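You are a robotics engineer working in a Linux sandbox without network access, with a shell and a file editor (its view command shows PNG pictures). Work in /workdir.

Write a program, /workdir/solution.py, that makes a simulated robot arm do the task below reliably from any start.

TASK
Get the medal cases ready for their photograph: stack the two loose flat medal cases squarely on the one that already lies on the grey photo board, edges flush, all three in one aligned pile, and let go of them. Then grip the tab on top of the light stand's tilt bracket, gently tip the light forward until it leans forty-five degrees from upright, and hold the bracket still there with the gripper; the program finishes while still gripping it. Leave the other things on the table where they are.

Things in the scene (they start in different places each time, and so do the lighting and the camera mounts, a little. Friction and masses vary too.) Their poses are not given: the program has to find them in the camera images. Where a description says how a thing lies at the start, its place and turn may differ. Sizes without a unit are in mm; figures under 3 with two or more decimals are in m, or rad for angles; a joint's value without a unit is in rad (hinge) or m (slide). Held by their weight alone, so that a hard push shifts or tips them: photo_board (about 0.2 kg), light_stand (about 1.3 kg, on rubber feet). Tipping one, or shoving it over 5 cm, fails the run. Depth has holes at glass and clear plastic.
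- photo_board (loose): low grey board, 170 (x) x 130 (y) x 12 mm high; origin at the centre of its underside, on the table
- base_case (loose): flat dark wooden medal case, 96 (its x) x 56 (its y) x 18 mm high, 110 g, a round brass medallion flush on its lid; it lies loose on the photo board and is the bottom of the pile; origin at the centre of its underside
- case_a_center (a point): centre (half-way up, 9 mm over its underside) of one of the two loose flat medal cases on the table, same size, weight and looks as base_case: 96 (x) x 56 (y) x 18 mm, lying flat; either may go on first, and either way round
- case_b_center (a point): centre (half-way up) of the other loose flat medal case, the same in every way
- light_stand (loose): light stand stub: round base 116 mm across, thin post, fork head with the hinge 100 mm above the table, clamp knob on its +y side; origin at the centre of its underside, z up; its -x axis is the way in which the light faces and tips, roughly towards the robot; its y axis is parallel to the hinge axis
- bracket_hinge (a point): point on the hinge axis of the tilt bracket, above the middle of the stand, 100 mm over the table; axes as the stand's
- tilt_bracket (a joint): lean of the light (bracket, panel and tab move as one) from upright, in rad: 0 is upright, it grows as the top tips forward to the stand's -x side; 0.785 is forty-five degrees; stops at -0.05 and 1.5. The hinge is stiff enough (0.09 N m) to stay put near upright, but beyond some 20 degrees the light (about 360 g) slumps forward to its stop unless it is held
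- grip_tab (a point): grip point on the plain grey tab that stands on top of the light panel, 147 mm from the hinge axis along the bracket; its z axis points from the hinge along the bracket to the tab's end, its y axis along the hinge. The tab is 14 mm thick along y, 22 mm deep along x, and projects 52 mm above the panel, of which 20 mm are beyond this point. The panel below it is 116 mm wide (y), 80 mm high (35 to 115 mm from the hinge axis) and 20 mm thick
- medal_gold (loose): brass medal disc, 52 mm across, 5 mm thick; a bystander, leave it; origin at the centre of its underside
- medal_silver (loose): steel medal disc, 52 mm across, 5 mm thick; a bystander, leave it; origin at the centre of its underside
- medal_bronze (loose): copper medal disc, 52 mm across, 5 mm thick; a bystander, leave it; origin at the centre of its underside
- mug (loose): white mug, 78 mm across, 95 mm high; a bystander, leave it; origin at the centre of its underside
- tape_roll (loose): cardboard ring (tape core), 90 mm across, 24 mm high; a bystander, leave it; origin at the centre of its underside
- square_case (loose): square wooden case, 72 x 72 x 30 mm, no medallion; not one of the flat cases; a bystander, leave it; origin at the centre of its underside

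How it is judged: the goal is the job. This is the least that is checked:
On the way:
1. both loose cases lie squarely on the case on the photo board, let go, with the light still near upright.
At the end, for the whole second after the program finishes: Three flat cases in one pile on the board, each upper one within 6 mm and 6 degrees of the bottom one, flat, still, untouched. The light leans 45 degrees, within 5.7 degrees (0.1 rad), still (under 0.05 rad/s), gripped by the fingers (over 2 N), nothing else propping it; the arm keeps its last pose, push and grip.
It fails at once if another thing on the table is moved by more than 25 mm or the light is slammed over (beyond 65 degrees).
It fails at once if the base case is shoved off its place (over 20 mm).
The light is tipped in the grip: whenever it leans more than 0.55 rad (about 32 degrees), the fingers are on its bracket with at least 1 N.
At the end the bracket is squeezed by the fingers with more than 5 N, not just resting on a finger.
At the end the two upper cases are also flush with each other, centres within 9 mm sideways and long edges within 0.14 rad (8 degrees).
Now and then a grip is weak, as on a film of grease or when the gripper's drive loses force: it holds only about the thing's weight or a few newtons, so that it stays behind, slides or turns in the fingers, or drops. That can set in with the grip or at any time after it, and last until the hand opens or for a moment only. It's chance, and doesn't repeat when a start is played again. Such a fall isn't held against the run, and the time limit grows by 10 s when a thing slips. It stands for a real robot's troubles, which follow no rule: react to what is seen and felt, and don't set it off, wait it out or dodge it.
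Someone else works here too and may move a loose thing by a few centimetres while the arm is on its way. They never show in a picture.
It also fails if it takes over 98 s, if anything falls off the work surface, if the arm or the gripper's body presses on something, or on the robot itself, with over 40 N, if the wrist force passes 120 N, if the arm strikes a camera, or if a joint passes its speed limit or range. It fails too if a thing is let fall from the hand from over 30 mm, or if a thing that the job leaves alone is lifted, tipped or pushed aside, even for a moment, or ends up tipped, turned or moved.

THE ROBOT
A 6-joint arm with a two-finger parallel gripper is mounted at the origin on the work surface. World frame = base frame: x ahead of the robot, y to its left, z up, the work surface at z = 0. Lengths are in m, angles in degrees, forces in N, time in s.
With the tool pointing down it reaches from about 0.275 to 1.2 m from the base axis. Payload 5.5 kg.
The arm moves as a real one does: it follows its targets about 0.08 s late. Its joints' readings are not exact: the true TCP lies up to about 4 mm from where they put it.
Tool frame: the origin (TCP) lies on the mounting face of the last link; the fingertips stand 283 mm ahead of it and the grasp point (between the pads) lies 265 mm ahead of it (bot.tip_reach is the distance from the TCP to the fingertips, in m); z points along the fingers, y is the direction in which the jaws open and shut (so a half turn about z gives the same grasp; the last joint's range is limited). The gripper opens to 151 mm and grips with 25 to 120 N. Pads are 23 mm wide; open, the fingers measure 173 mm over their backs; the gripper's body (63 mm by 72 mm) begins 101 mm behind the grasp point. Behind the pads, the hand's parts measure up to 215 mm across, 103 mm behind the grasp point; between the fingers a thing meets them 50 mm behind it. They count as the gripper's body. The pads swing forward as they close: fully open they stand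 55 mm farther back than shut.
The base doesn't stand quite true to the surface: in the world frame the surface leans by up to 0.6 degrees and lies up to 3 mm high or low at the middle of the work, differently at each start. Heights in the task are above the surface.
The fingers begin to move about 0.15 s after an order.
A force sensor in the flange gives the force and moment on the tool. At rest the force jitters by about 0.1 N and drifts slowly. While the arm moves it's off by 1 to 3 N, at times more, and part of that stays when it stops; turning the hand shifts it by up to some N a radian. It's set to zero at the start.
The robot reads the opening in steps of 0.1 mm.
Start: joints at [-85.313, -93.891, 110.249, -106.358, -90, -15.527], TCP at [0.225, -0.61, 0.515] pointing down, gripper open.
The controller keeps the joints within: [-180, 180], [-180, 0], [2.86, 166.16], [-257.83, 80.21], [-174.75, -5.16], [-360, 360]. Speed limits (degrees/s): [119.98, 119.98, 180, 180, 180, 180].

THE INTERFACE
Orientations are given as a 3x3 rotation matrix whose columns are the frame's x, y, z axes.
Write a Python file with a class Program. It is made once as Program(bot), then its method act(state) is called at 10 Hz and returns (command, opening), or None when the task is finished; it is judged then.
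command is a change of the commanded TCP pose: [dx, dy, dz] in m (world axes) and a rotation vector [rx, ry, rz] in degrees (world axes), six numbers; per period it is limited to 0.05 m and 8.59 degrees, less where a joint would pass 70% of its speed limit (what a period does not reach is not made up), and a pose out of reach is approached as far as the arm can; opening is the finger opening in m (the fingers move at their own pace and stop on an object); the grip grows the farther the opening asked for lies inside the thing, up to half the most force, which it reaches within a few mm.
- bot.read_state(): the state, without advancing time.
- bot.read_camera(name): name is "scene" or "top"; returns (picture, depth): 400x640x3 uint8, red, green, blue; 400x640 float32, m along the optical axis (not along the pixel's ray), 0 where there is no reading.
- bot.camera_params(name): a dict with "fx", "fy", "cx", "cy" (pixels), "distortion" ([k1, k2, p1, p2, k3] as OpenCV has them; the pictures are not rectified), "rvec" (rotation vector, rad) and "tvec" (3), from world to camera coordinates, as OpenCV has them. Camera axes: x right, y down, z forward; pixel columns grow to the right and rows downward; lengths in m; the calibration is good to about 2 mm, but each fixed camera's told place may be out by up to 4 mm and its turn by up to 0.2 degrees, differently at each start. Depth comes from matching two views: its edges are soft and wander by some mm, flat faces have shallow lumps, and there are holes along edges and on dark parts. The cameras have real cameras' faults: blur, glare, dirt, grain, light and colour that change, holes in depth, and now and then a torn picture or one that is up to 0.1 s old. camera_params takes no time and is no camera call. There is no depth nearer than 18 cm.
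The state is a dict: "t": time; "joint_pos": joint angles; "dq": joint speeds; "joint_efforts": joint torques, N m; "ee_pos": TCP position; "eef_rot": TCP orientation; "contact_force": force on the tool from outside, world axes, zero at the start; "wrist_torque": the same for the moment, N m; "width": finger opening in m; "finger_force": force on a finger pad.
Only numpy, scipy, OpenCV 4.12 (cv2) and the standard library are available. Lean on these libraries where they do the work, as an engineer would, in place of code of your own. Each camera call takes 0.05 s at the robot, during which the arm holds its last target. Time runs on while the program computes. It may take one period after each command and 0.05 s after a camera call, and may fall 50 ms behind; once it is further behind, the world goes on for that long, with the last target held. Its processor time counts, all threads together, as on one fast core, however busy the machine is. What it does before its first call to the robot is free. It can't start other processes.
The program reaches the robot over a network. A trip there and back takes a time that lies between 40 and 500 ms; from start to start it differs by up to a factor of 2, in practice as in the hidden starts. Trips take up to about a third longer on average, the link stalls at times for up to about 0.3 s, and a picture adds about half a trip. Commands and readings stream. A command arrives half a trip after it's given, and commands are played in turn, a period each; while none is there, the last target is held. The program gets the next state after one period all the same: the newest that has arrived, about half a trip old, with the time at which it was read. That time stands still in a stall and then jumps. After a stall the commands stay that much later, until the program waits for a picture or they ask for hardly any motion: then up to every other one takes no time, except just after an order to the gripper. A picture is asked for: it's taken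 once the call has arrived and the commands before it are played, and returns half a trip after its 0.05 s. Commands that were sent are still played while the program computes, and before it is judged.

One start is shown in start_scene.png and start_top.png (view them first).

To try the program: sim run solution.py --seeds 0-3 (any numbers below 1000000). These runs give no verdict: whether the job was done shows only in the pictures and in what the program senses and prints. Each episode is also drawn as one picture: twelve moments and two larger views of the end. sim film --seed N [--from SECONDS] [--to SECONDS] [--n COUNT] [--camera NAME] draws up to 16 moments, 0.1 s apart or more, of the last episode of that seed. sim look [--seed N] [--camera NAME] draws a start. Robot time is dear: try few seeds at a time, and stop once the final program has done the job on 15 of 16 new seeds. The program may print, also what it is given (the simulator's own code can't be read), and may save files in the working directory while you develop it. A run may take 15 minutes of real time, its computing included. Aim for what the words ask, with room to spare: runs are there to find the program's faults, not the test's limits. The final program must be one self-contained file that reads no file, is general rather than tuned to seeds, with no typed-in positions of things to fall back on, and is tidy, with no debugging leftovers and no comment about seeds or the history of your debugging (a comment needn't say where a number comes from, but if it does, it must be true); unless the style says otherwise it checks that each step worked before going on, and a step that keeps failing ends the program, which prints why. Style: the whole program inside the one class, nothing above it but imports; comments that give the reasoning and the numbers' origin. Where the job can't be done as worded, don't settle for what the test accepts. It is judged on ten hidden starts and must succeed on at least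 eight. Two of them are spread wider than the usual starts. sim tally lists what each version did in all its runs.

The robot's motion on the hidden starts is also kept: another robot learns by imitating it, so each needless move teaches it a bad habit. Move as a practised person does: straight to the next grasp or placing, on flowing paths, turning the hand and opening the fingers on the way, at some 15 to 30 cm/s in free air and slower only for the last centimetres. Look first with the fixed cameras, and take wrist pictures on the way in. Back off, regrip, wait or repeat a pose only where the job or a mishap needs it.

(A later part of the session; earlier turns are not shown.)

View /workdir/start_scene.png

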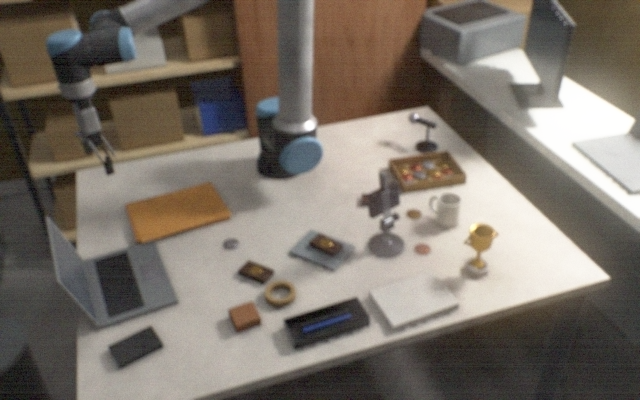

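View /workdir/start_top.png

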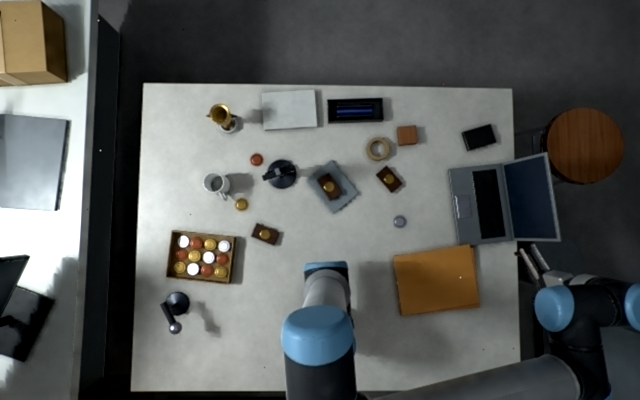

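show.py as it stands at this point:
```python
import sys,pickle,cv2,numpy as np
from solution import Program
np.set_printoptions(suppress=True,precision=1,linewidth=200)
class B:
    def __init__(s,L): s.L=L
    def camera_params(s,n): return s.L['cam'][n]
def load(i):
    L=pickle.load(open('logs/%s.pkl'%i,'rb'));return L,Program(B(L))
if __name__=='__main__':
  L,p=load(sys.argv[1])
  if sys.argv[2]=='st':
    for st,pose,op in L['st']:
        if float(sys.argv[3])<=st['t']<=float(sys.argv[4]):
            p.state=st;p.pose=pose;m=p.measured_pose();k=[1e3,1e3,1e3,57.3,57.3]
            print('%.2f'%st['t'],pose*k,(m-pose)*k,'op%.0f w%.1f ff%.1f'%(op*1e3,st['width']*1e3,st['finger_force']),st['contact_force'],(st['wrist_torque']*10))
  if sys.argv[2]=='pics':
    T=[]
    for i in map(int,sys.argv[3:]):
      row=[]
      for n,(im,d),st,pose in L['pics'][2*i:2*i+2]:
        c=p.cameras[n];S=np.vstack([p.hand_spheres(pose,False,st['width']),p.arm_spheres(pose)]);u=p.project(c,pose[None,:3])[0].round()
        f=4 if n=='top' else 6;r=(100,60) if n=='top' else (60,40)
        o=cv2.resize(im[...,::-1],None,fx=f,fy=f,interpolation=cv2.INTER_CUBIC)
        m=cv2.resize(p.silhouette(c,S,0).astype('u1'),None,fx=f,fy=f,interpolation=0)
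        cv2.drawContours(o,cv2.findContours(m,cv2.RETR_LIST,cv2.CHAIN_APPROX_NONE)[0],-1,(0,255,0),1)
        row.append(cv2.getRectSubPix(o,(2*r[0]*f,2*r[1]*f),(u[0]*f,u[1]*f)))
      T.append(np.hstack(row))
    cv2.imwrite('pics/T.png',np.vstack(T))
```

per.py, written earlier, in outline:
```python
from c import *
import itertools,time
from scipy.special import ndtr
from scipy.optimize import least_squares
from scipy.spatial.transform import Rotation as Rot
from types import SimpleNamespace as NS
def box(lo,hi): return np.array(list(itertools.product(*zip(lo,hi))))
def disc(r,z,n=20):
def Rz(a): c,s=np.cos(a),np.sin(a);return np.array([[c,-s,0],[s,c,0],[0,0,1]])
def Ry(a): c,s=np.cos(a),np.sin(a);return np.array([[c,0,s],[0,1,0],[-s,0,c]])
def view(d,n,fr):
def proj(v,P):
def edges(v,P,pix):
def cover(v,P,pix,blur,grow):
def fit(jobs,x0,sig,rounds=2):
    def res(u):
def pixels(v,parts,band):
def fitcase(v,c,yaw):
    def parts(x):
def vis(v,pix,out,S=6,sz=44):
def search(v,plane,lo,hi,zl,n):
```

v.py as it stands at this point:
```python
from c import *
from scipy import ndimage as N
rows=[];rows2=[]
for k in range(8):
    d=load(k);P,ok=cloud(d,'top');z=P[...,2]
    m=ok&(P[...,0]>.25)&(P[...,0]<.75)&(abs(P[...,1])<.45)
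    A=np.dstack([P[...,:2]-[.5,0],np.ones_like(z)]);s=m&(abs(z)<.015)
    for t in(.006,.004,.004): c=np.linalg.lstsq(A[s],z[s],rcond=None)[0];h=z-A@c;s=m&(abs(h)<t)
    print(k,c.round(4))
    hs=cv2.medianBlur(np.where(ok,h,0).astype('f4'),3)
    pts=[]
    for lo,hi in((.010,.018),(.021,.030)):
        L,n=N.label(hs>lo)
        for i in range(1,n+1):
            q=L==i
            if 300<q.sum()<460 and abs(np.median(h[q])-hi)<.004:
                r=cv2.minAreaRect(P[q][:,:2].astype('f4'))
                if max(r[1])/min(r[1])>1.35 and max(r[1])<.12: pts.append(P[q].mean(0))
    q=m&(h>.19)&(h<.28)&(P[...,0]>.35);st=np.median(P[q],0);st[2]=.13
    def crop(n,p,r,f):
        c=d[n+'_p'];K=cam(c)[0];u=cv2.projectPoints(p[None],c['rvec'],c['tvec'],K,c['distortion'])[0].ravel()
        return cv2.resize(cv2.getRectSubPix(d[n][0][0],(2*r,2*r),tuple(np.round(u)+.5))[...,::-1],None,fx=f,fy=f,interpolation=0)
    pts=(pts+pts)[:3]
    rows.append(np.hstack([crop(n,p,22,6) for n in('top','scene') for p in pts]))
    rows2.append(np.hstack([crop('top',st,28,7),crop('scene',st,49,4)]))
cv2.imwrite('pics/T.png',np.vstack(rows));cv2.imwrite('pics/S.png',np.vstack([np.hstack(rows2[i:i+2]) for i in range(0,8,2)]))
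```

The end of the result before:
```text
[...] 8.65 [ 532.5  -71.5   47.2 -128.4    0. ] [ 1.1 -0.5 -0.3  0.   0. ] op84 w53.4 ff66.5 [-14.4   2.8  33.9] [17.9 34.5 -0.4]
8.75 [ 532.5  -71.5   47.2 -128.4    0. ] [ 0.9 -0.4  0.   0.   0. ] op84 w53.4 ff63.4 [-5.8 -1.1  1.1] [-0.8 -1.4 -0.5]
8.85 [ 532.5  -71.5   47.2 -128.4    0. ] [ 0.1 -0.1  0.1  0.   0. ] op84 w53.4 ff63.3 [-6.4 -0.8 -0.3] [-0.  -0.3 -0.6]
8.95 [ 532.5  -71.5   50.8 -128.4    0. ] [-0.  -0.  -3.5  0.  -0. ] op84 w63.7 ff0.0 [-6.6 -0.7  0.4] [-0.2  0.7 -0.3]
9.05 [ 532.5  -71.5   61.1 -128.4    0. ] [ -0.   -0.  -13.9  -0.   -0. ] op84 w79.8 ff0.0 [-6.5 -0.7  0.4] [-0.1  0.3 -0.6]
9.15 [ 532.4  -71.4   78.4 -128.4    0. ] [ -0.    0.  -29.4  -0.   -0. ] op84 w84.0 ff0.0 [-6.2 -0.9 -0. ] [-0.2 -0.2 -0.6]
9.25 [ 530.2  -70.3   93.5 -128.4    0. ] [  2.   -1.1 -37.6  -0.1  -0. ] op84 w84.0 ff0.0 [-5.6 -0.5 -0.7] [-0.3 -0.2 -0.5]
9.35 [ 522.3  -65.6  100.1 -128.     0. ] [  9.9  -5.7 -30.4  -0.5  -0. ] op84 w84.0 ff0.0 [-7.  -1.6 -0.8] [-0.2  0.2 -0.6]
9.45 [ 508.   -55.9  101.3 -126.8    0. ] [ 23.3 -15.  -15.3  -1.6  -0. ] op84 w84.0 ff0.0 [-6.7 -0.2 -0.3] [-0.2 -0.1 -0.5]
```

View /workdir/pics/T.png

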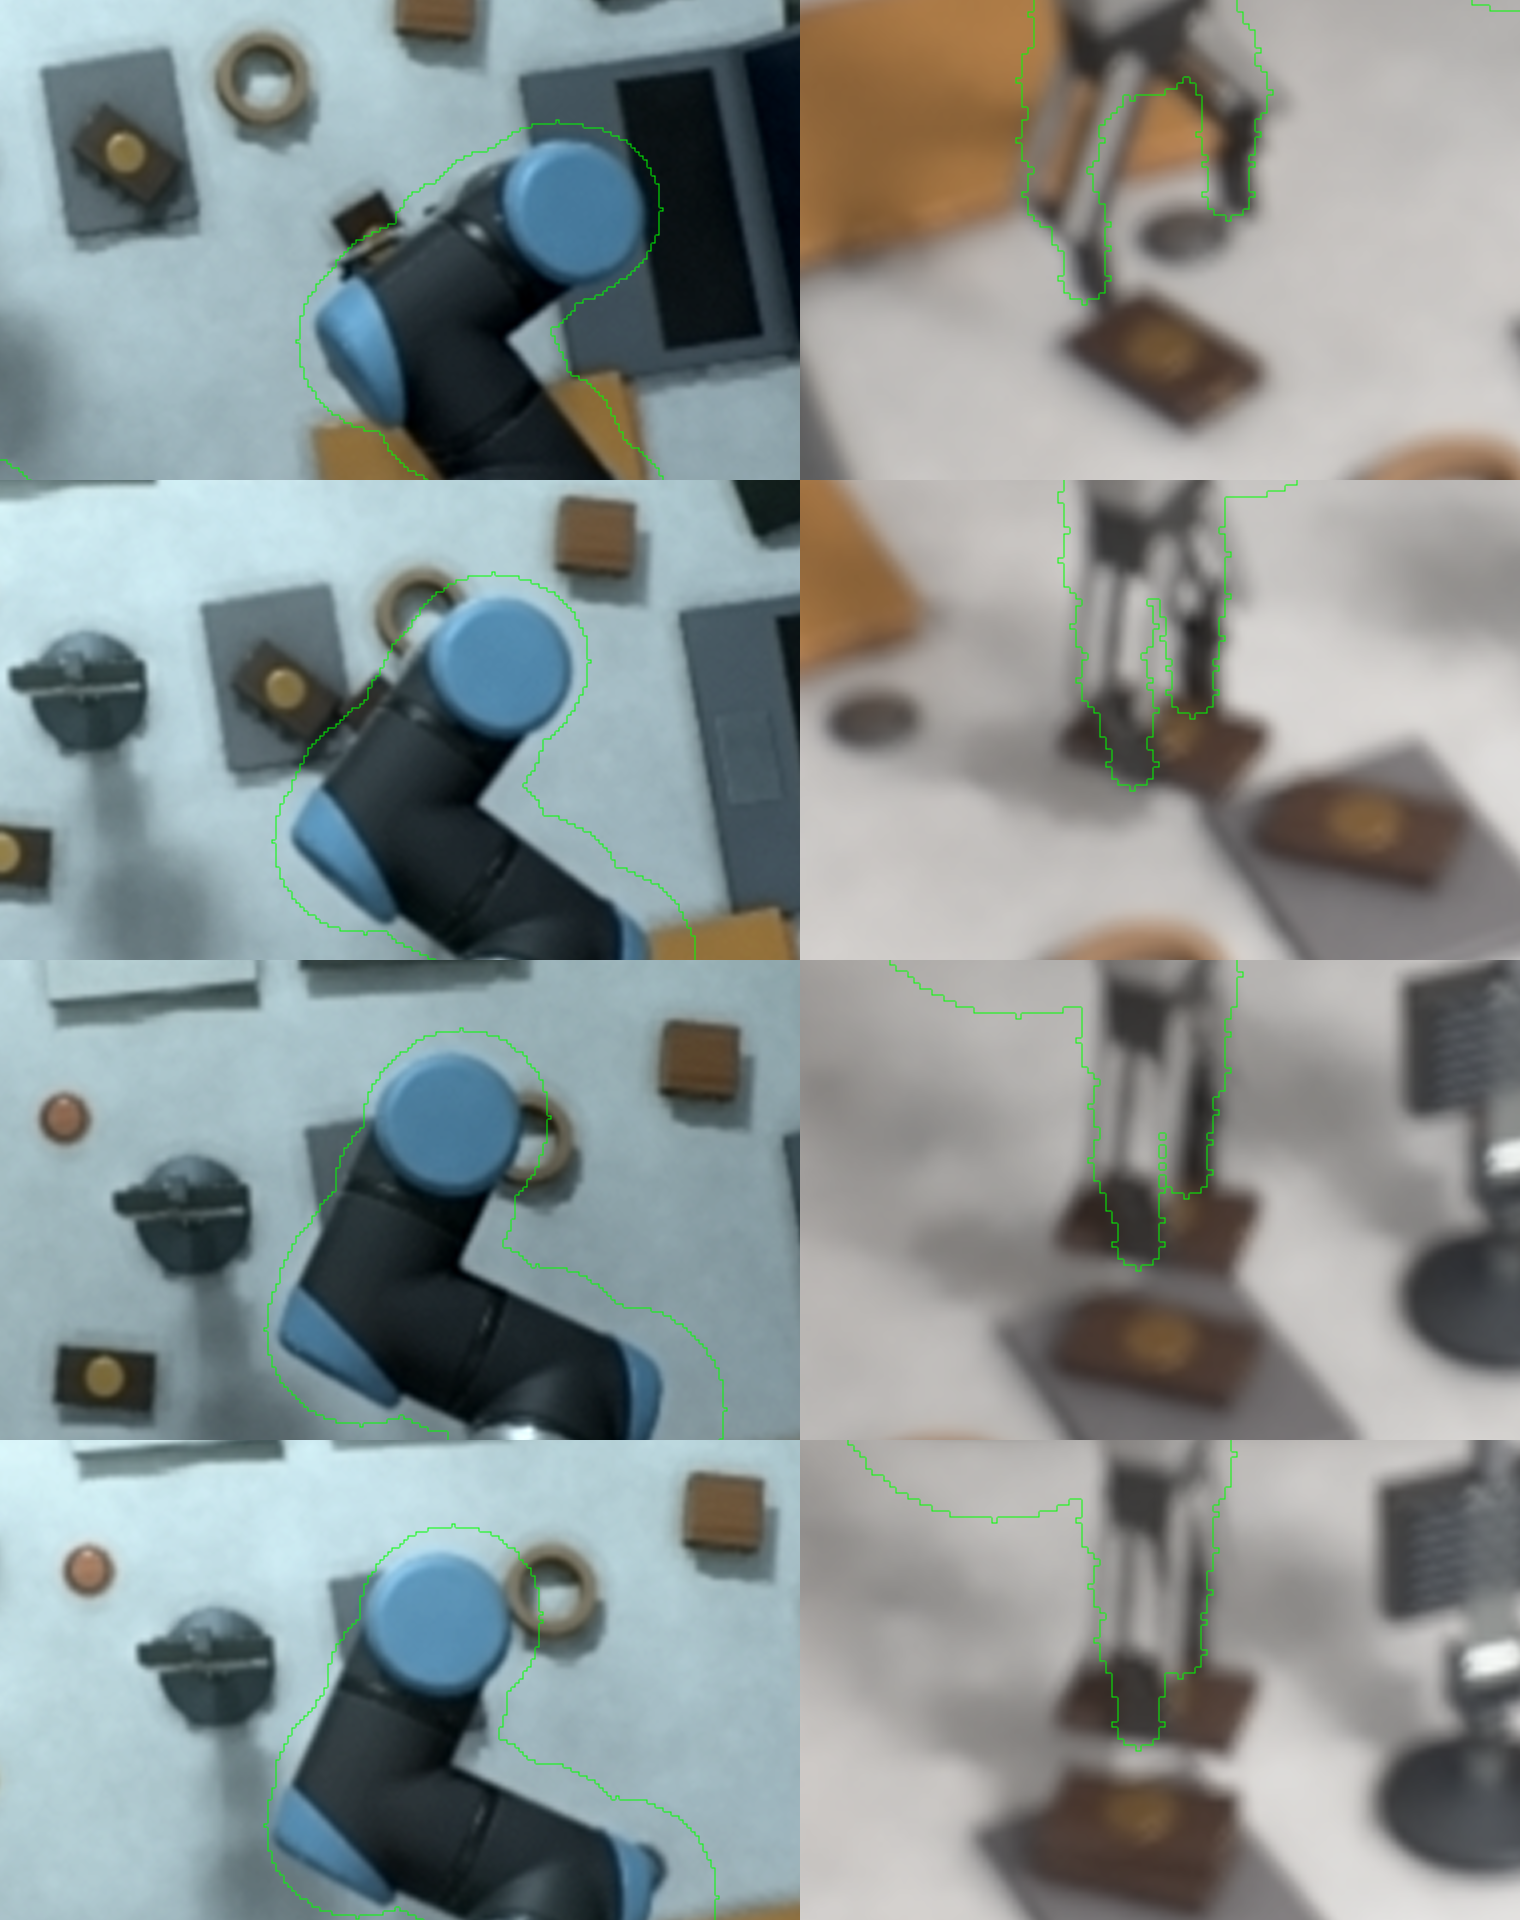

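```bash
cd /workdir; cat > fits.py <<'E'
from show import *
L,p=load(sys.argv[1]);Mi=np.linalg.inv(p.COLOUR_AXES);T=[]
for f in L['fits']:
    for n,pix,seen,e,t in f:
        if not float(sys.argv[2])<=t<=float(sys.argv[3]): continue
        q=pix-pix.min(0);o=[];sz=max(44,q.max()+1)
        for a in(seen@Mi.T*200,(seen-e)@Mi.T*200,128+e@Mi.T*600):
            im=np.zeros((sz,sz,3));im[q[:,1],q[:,0]]=a;o.append(cv2.resize(np.clip(im[...,::-1],0,255).astype('u1'),(176,176),interpolation=0))
        o=np.hstack(o);cv2.putText(o,'%s %.1f'%(n,t),(0,170),0,.5,(0,255,0));T.append(o)
T=T[:30];T+=[T[0]*0]*(-len(T)%3)
cv2.imwrite('pics/T.png',np.vstack([np.hstack(T[i:i+3]) for i in range(0,len(T),3)]))
E
python3 fits.py 34166 0 27
cat > r0.py <<'E'
from show import *
L,p=load(34385);it=iter(L['pics']);p.bot.read_camera=lambda n:next(it)[1];p.bot.read_state=lambda:L['pics'][0][2]
p.state=L['st'][0][0];p.pose=p.measured_pose();v=p.look();p.light=p.locate_light(v['top']);p.track_obstacles(v,False)
print(p.table*1e3,p.pose*1e3,len(p.clutter));c=p.cameras['top']
g=np.array([.5688,-.4019,.016,.3]);px=p.project(c,p.case_points(g))
for S in(v['top'].robot,p.light_spheres(),p.clutter): print(p.blocked(c,px,S,1),np.isnan(S).any())
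print(p.patch(v['top'],[p.box((-.048,-.028,-.018),(.048,.028,0))+g[:3]],4.5,p.clutter)[1]);print(p.fit_case(v['top'],g))
E
python3 r0.py
```

View /workdir/pics/T.png

```text
[0.3 6.4 0.1] [  224.6  -610.    250.2 -1218.      0. ] 633
[False False False False False False False False False] False
[False False False False False False False False False] False
[ True  True  True  True  True  True  True  True  True] False
0.0
None
```

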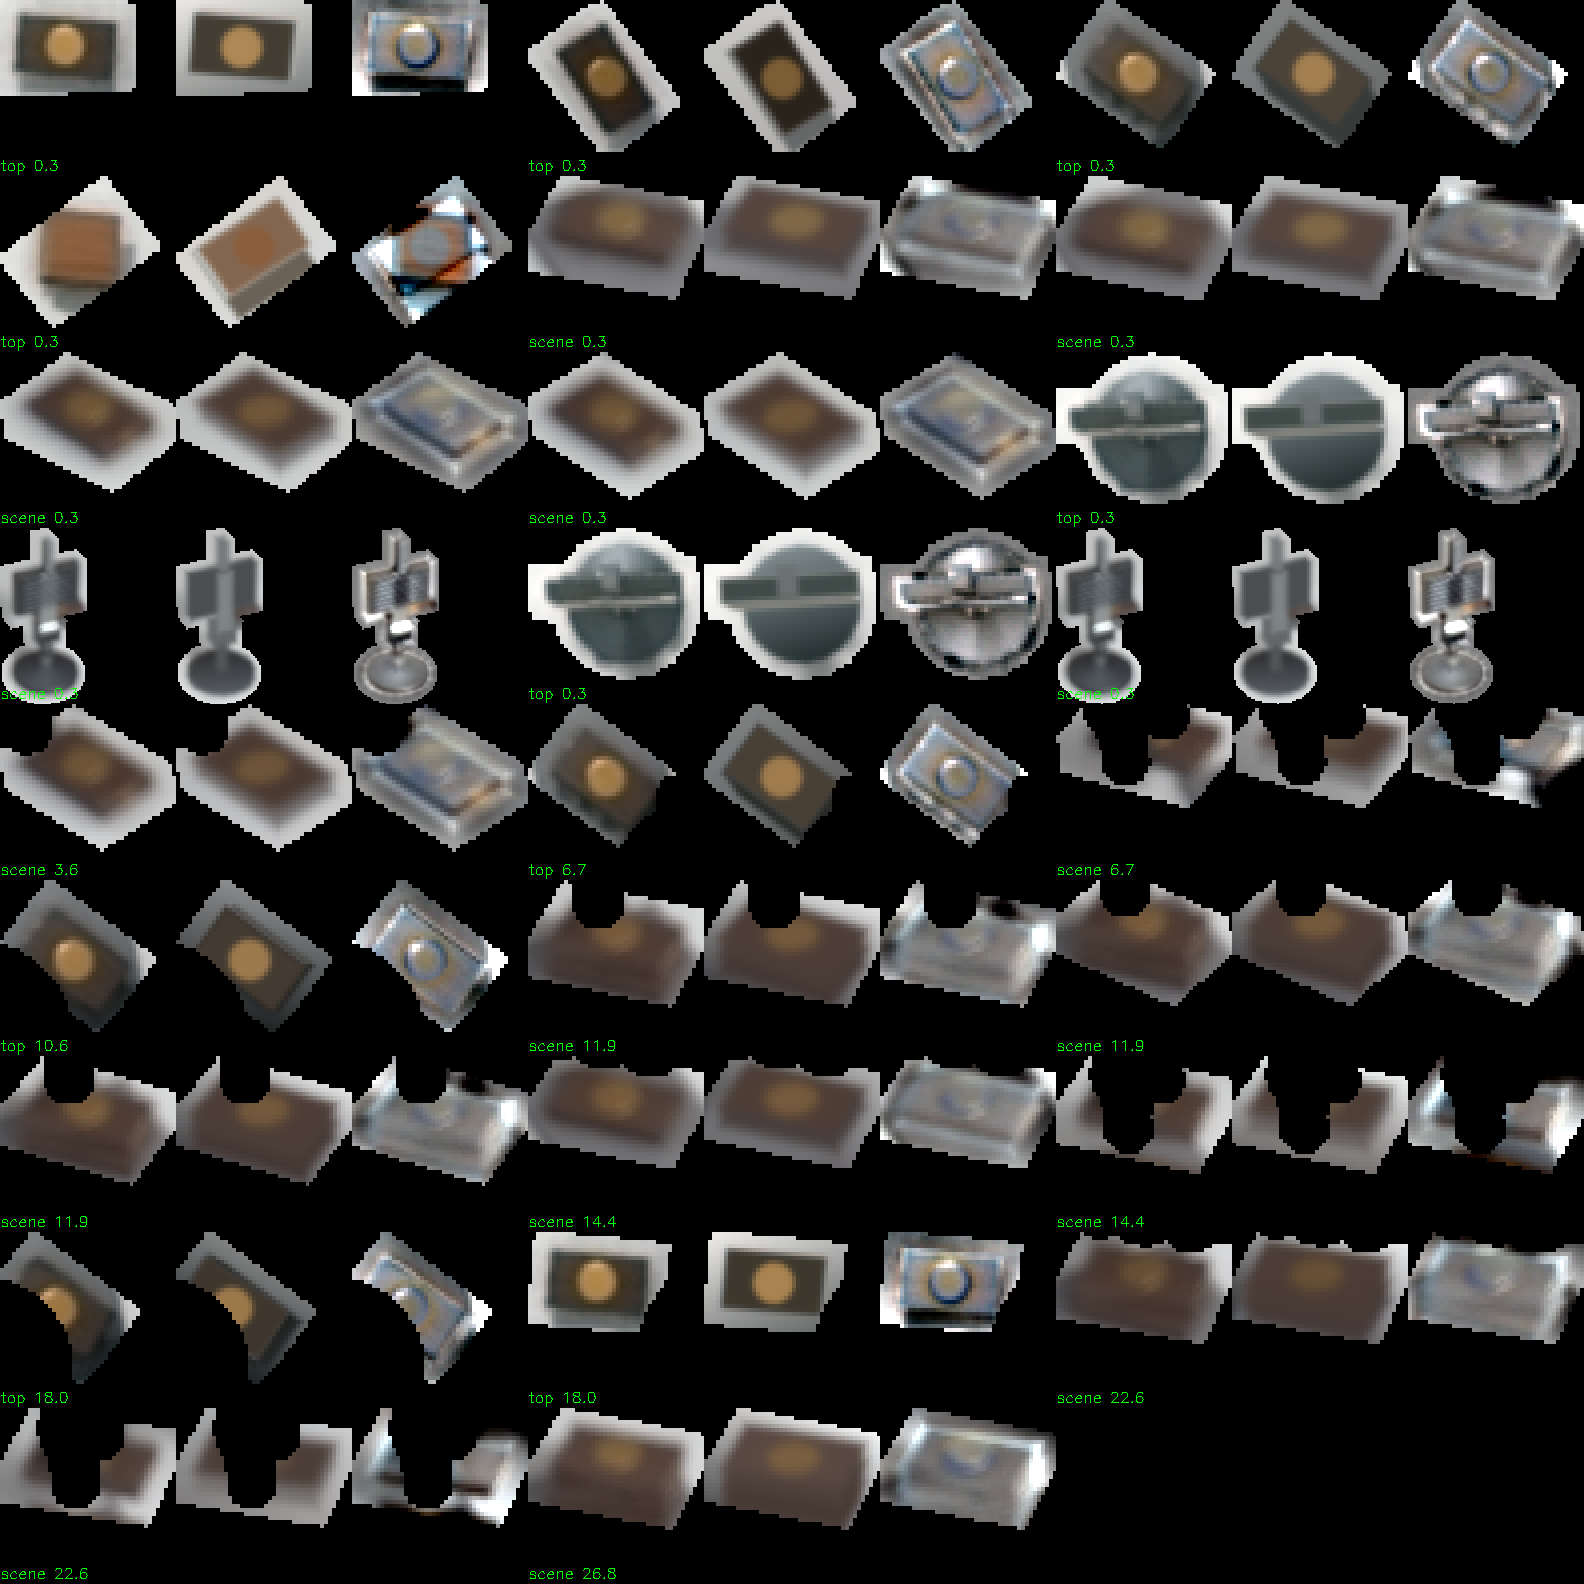

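```bash
cd /workdir; cat >> r0.py <<'E'
S=p.clutter;uv=p.project(c,S[:,:3]);k=np.hypot(*(uv-px.mean(0)).T)<20;print((S[k]*1e3)[:10],k.sum())
h=v['top'].height;cv2.imwrite('pics/S.png',cv2.applyColorMap(np.clip(h*1000+20,0,255).astype('u1'),cv2.COLORMAP_TURBO))
E
python3 r0.py
cat > g.py <<'E'
from per import *
import per
from multiprocessing import Pool
AX=np.array([[1,0,-1],[-.5,1,-.5],[.3,.3,.3]])
J=[]
for k in range(8):
    d=load(k);pl=table(d);v=view(d,'top',0);r=search(v,pl,(.1,-.65),(.9,.65),.022,3)
    for s,c,yaw,h in r:
        if h>.024 or (k,c[1]>0) in((0,True),(1,True),(6,True)): continue
        c=c.copy();c[2]-=.004
        for n in('top','scene'):
            v=view(d,n,0);x=np.r_[c[:2],yaw]
            for i in range(2): x=fitcase(v,np.r_[x[:2],c[2]],x[2])[0]
            v.raw=np.mean([f[0] for f in d[n]],0);v.rays=None;J.append((v,x,c[2]))
def go(a):
    (v,x0,z),g=a
    def parts(x):
        R=Rz(x[2]);t=np.array([x[0],x[1],z]);f=FOOT@R.T+t
        return [disc(x[7],0)@R.T+t,LID@R.T+t,BOX@R.T+t,np.vstack([f,f+[x[3],x[4],0]])]
    x0=np.r_[x0,.65 if v.name=='top' else 1.4,0,.019];pix=pixels(v,parts(x0)[2:3],5)
    raw=v.raw[pix[:,1].astype(int),pix[:,0].astype(int)]/255;w=1/(g*raw.mean(1)**(g-1));y=raw**g@AX.T
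    def res(x):
        free=1;B=[]
        for i,P in enumerate(parts(x)):
            a=cover(v,P,pix,x[5],x[6]*(i>0));B.append(a*free);free=free*(1-a)
        B=np.array(B+[free,*(free*((pix-pix.mean(0))/20).T)])*w
        col=np.linalg.solve(B@B.T+1e-3*np.eye(len(B)),B@(y*w[:,None]));return (y*w[:,None]-B.T@col).ravel()
    s=least_squares(res,x0,x_scale=[.002,.002,.05,.005,.005,.2,.2,.001]);return [np.sqrt((s.fun**2).mean())*255,s.x[5],s.x[6],s.x[7]*1e3]
np.set_printoptions(suppress=True,precision=2,linewidth=200)
with Pool(4) as p:
  for g in(1,1.6,2.2):
    r=np.array(p.map(go,[(j,g) for j in J]))
    print(g,'top',np.median(r[::2],0),r[::2].std(0),'scene',np.median(r[1::2],0),r[1::2].std(0))
E
OMP_NUM_THREADS=1 python3 g.py
```

```text
[0.3 6.4 0.1] [  224.6  -610.    250.2 -1218.      0. ] 633
[False False False False False False False False False] False
[False False False False False False False False False] False
[ True  True  True  True  True  True  True  True  True] False
0.0
None
[] 0
1 top [ 5.67  1.1  -0.62 18.9 ] [1.1  0.29 0.33 0.65] scene [ 4.03  1.76 -1.02 18.64] [1.14 0.21 0.29 1.25]
1.6 top [ 5.53  1.04 -0.39 17.77] [1.14 0.31 0.39 1.01] scene [ 4.06  1.79 -0.77 18.21] [1.17 0.24 0.27 1.56]
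2.2 top [ 5.91  0.99 -0.21 17.09] [1.16 0.3  0.43 1.36] scene [ 4.2   1.78 -0.62 17.93] [1.2  0.26 0.27 1.8 ]
```

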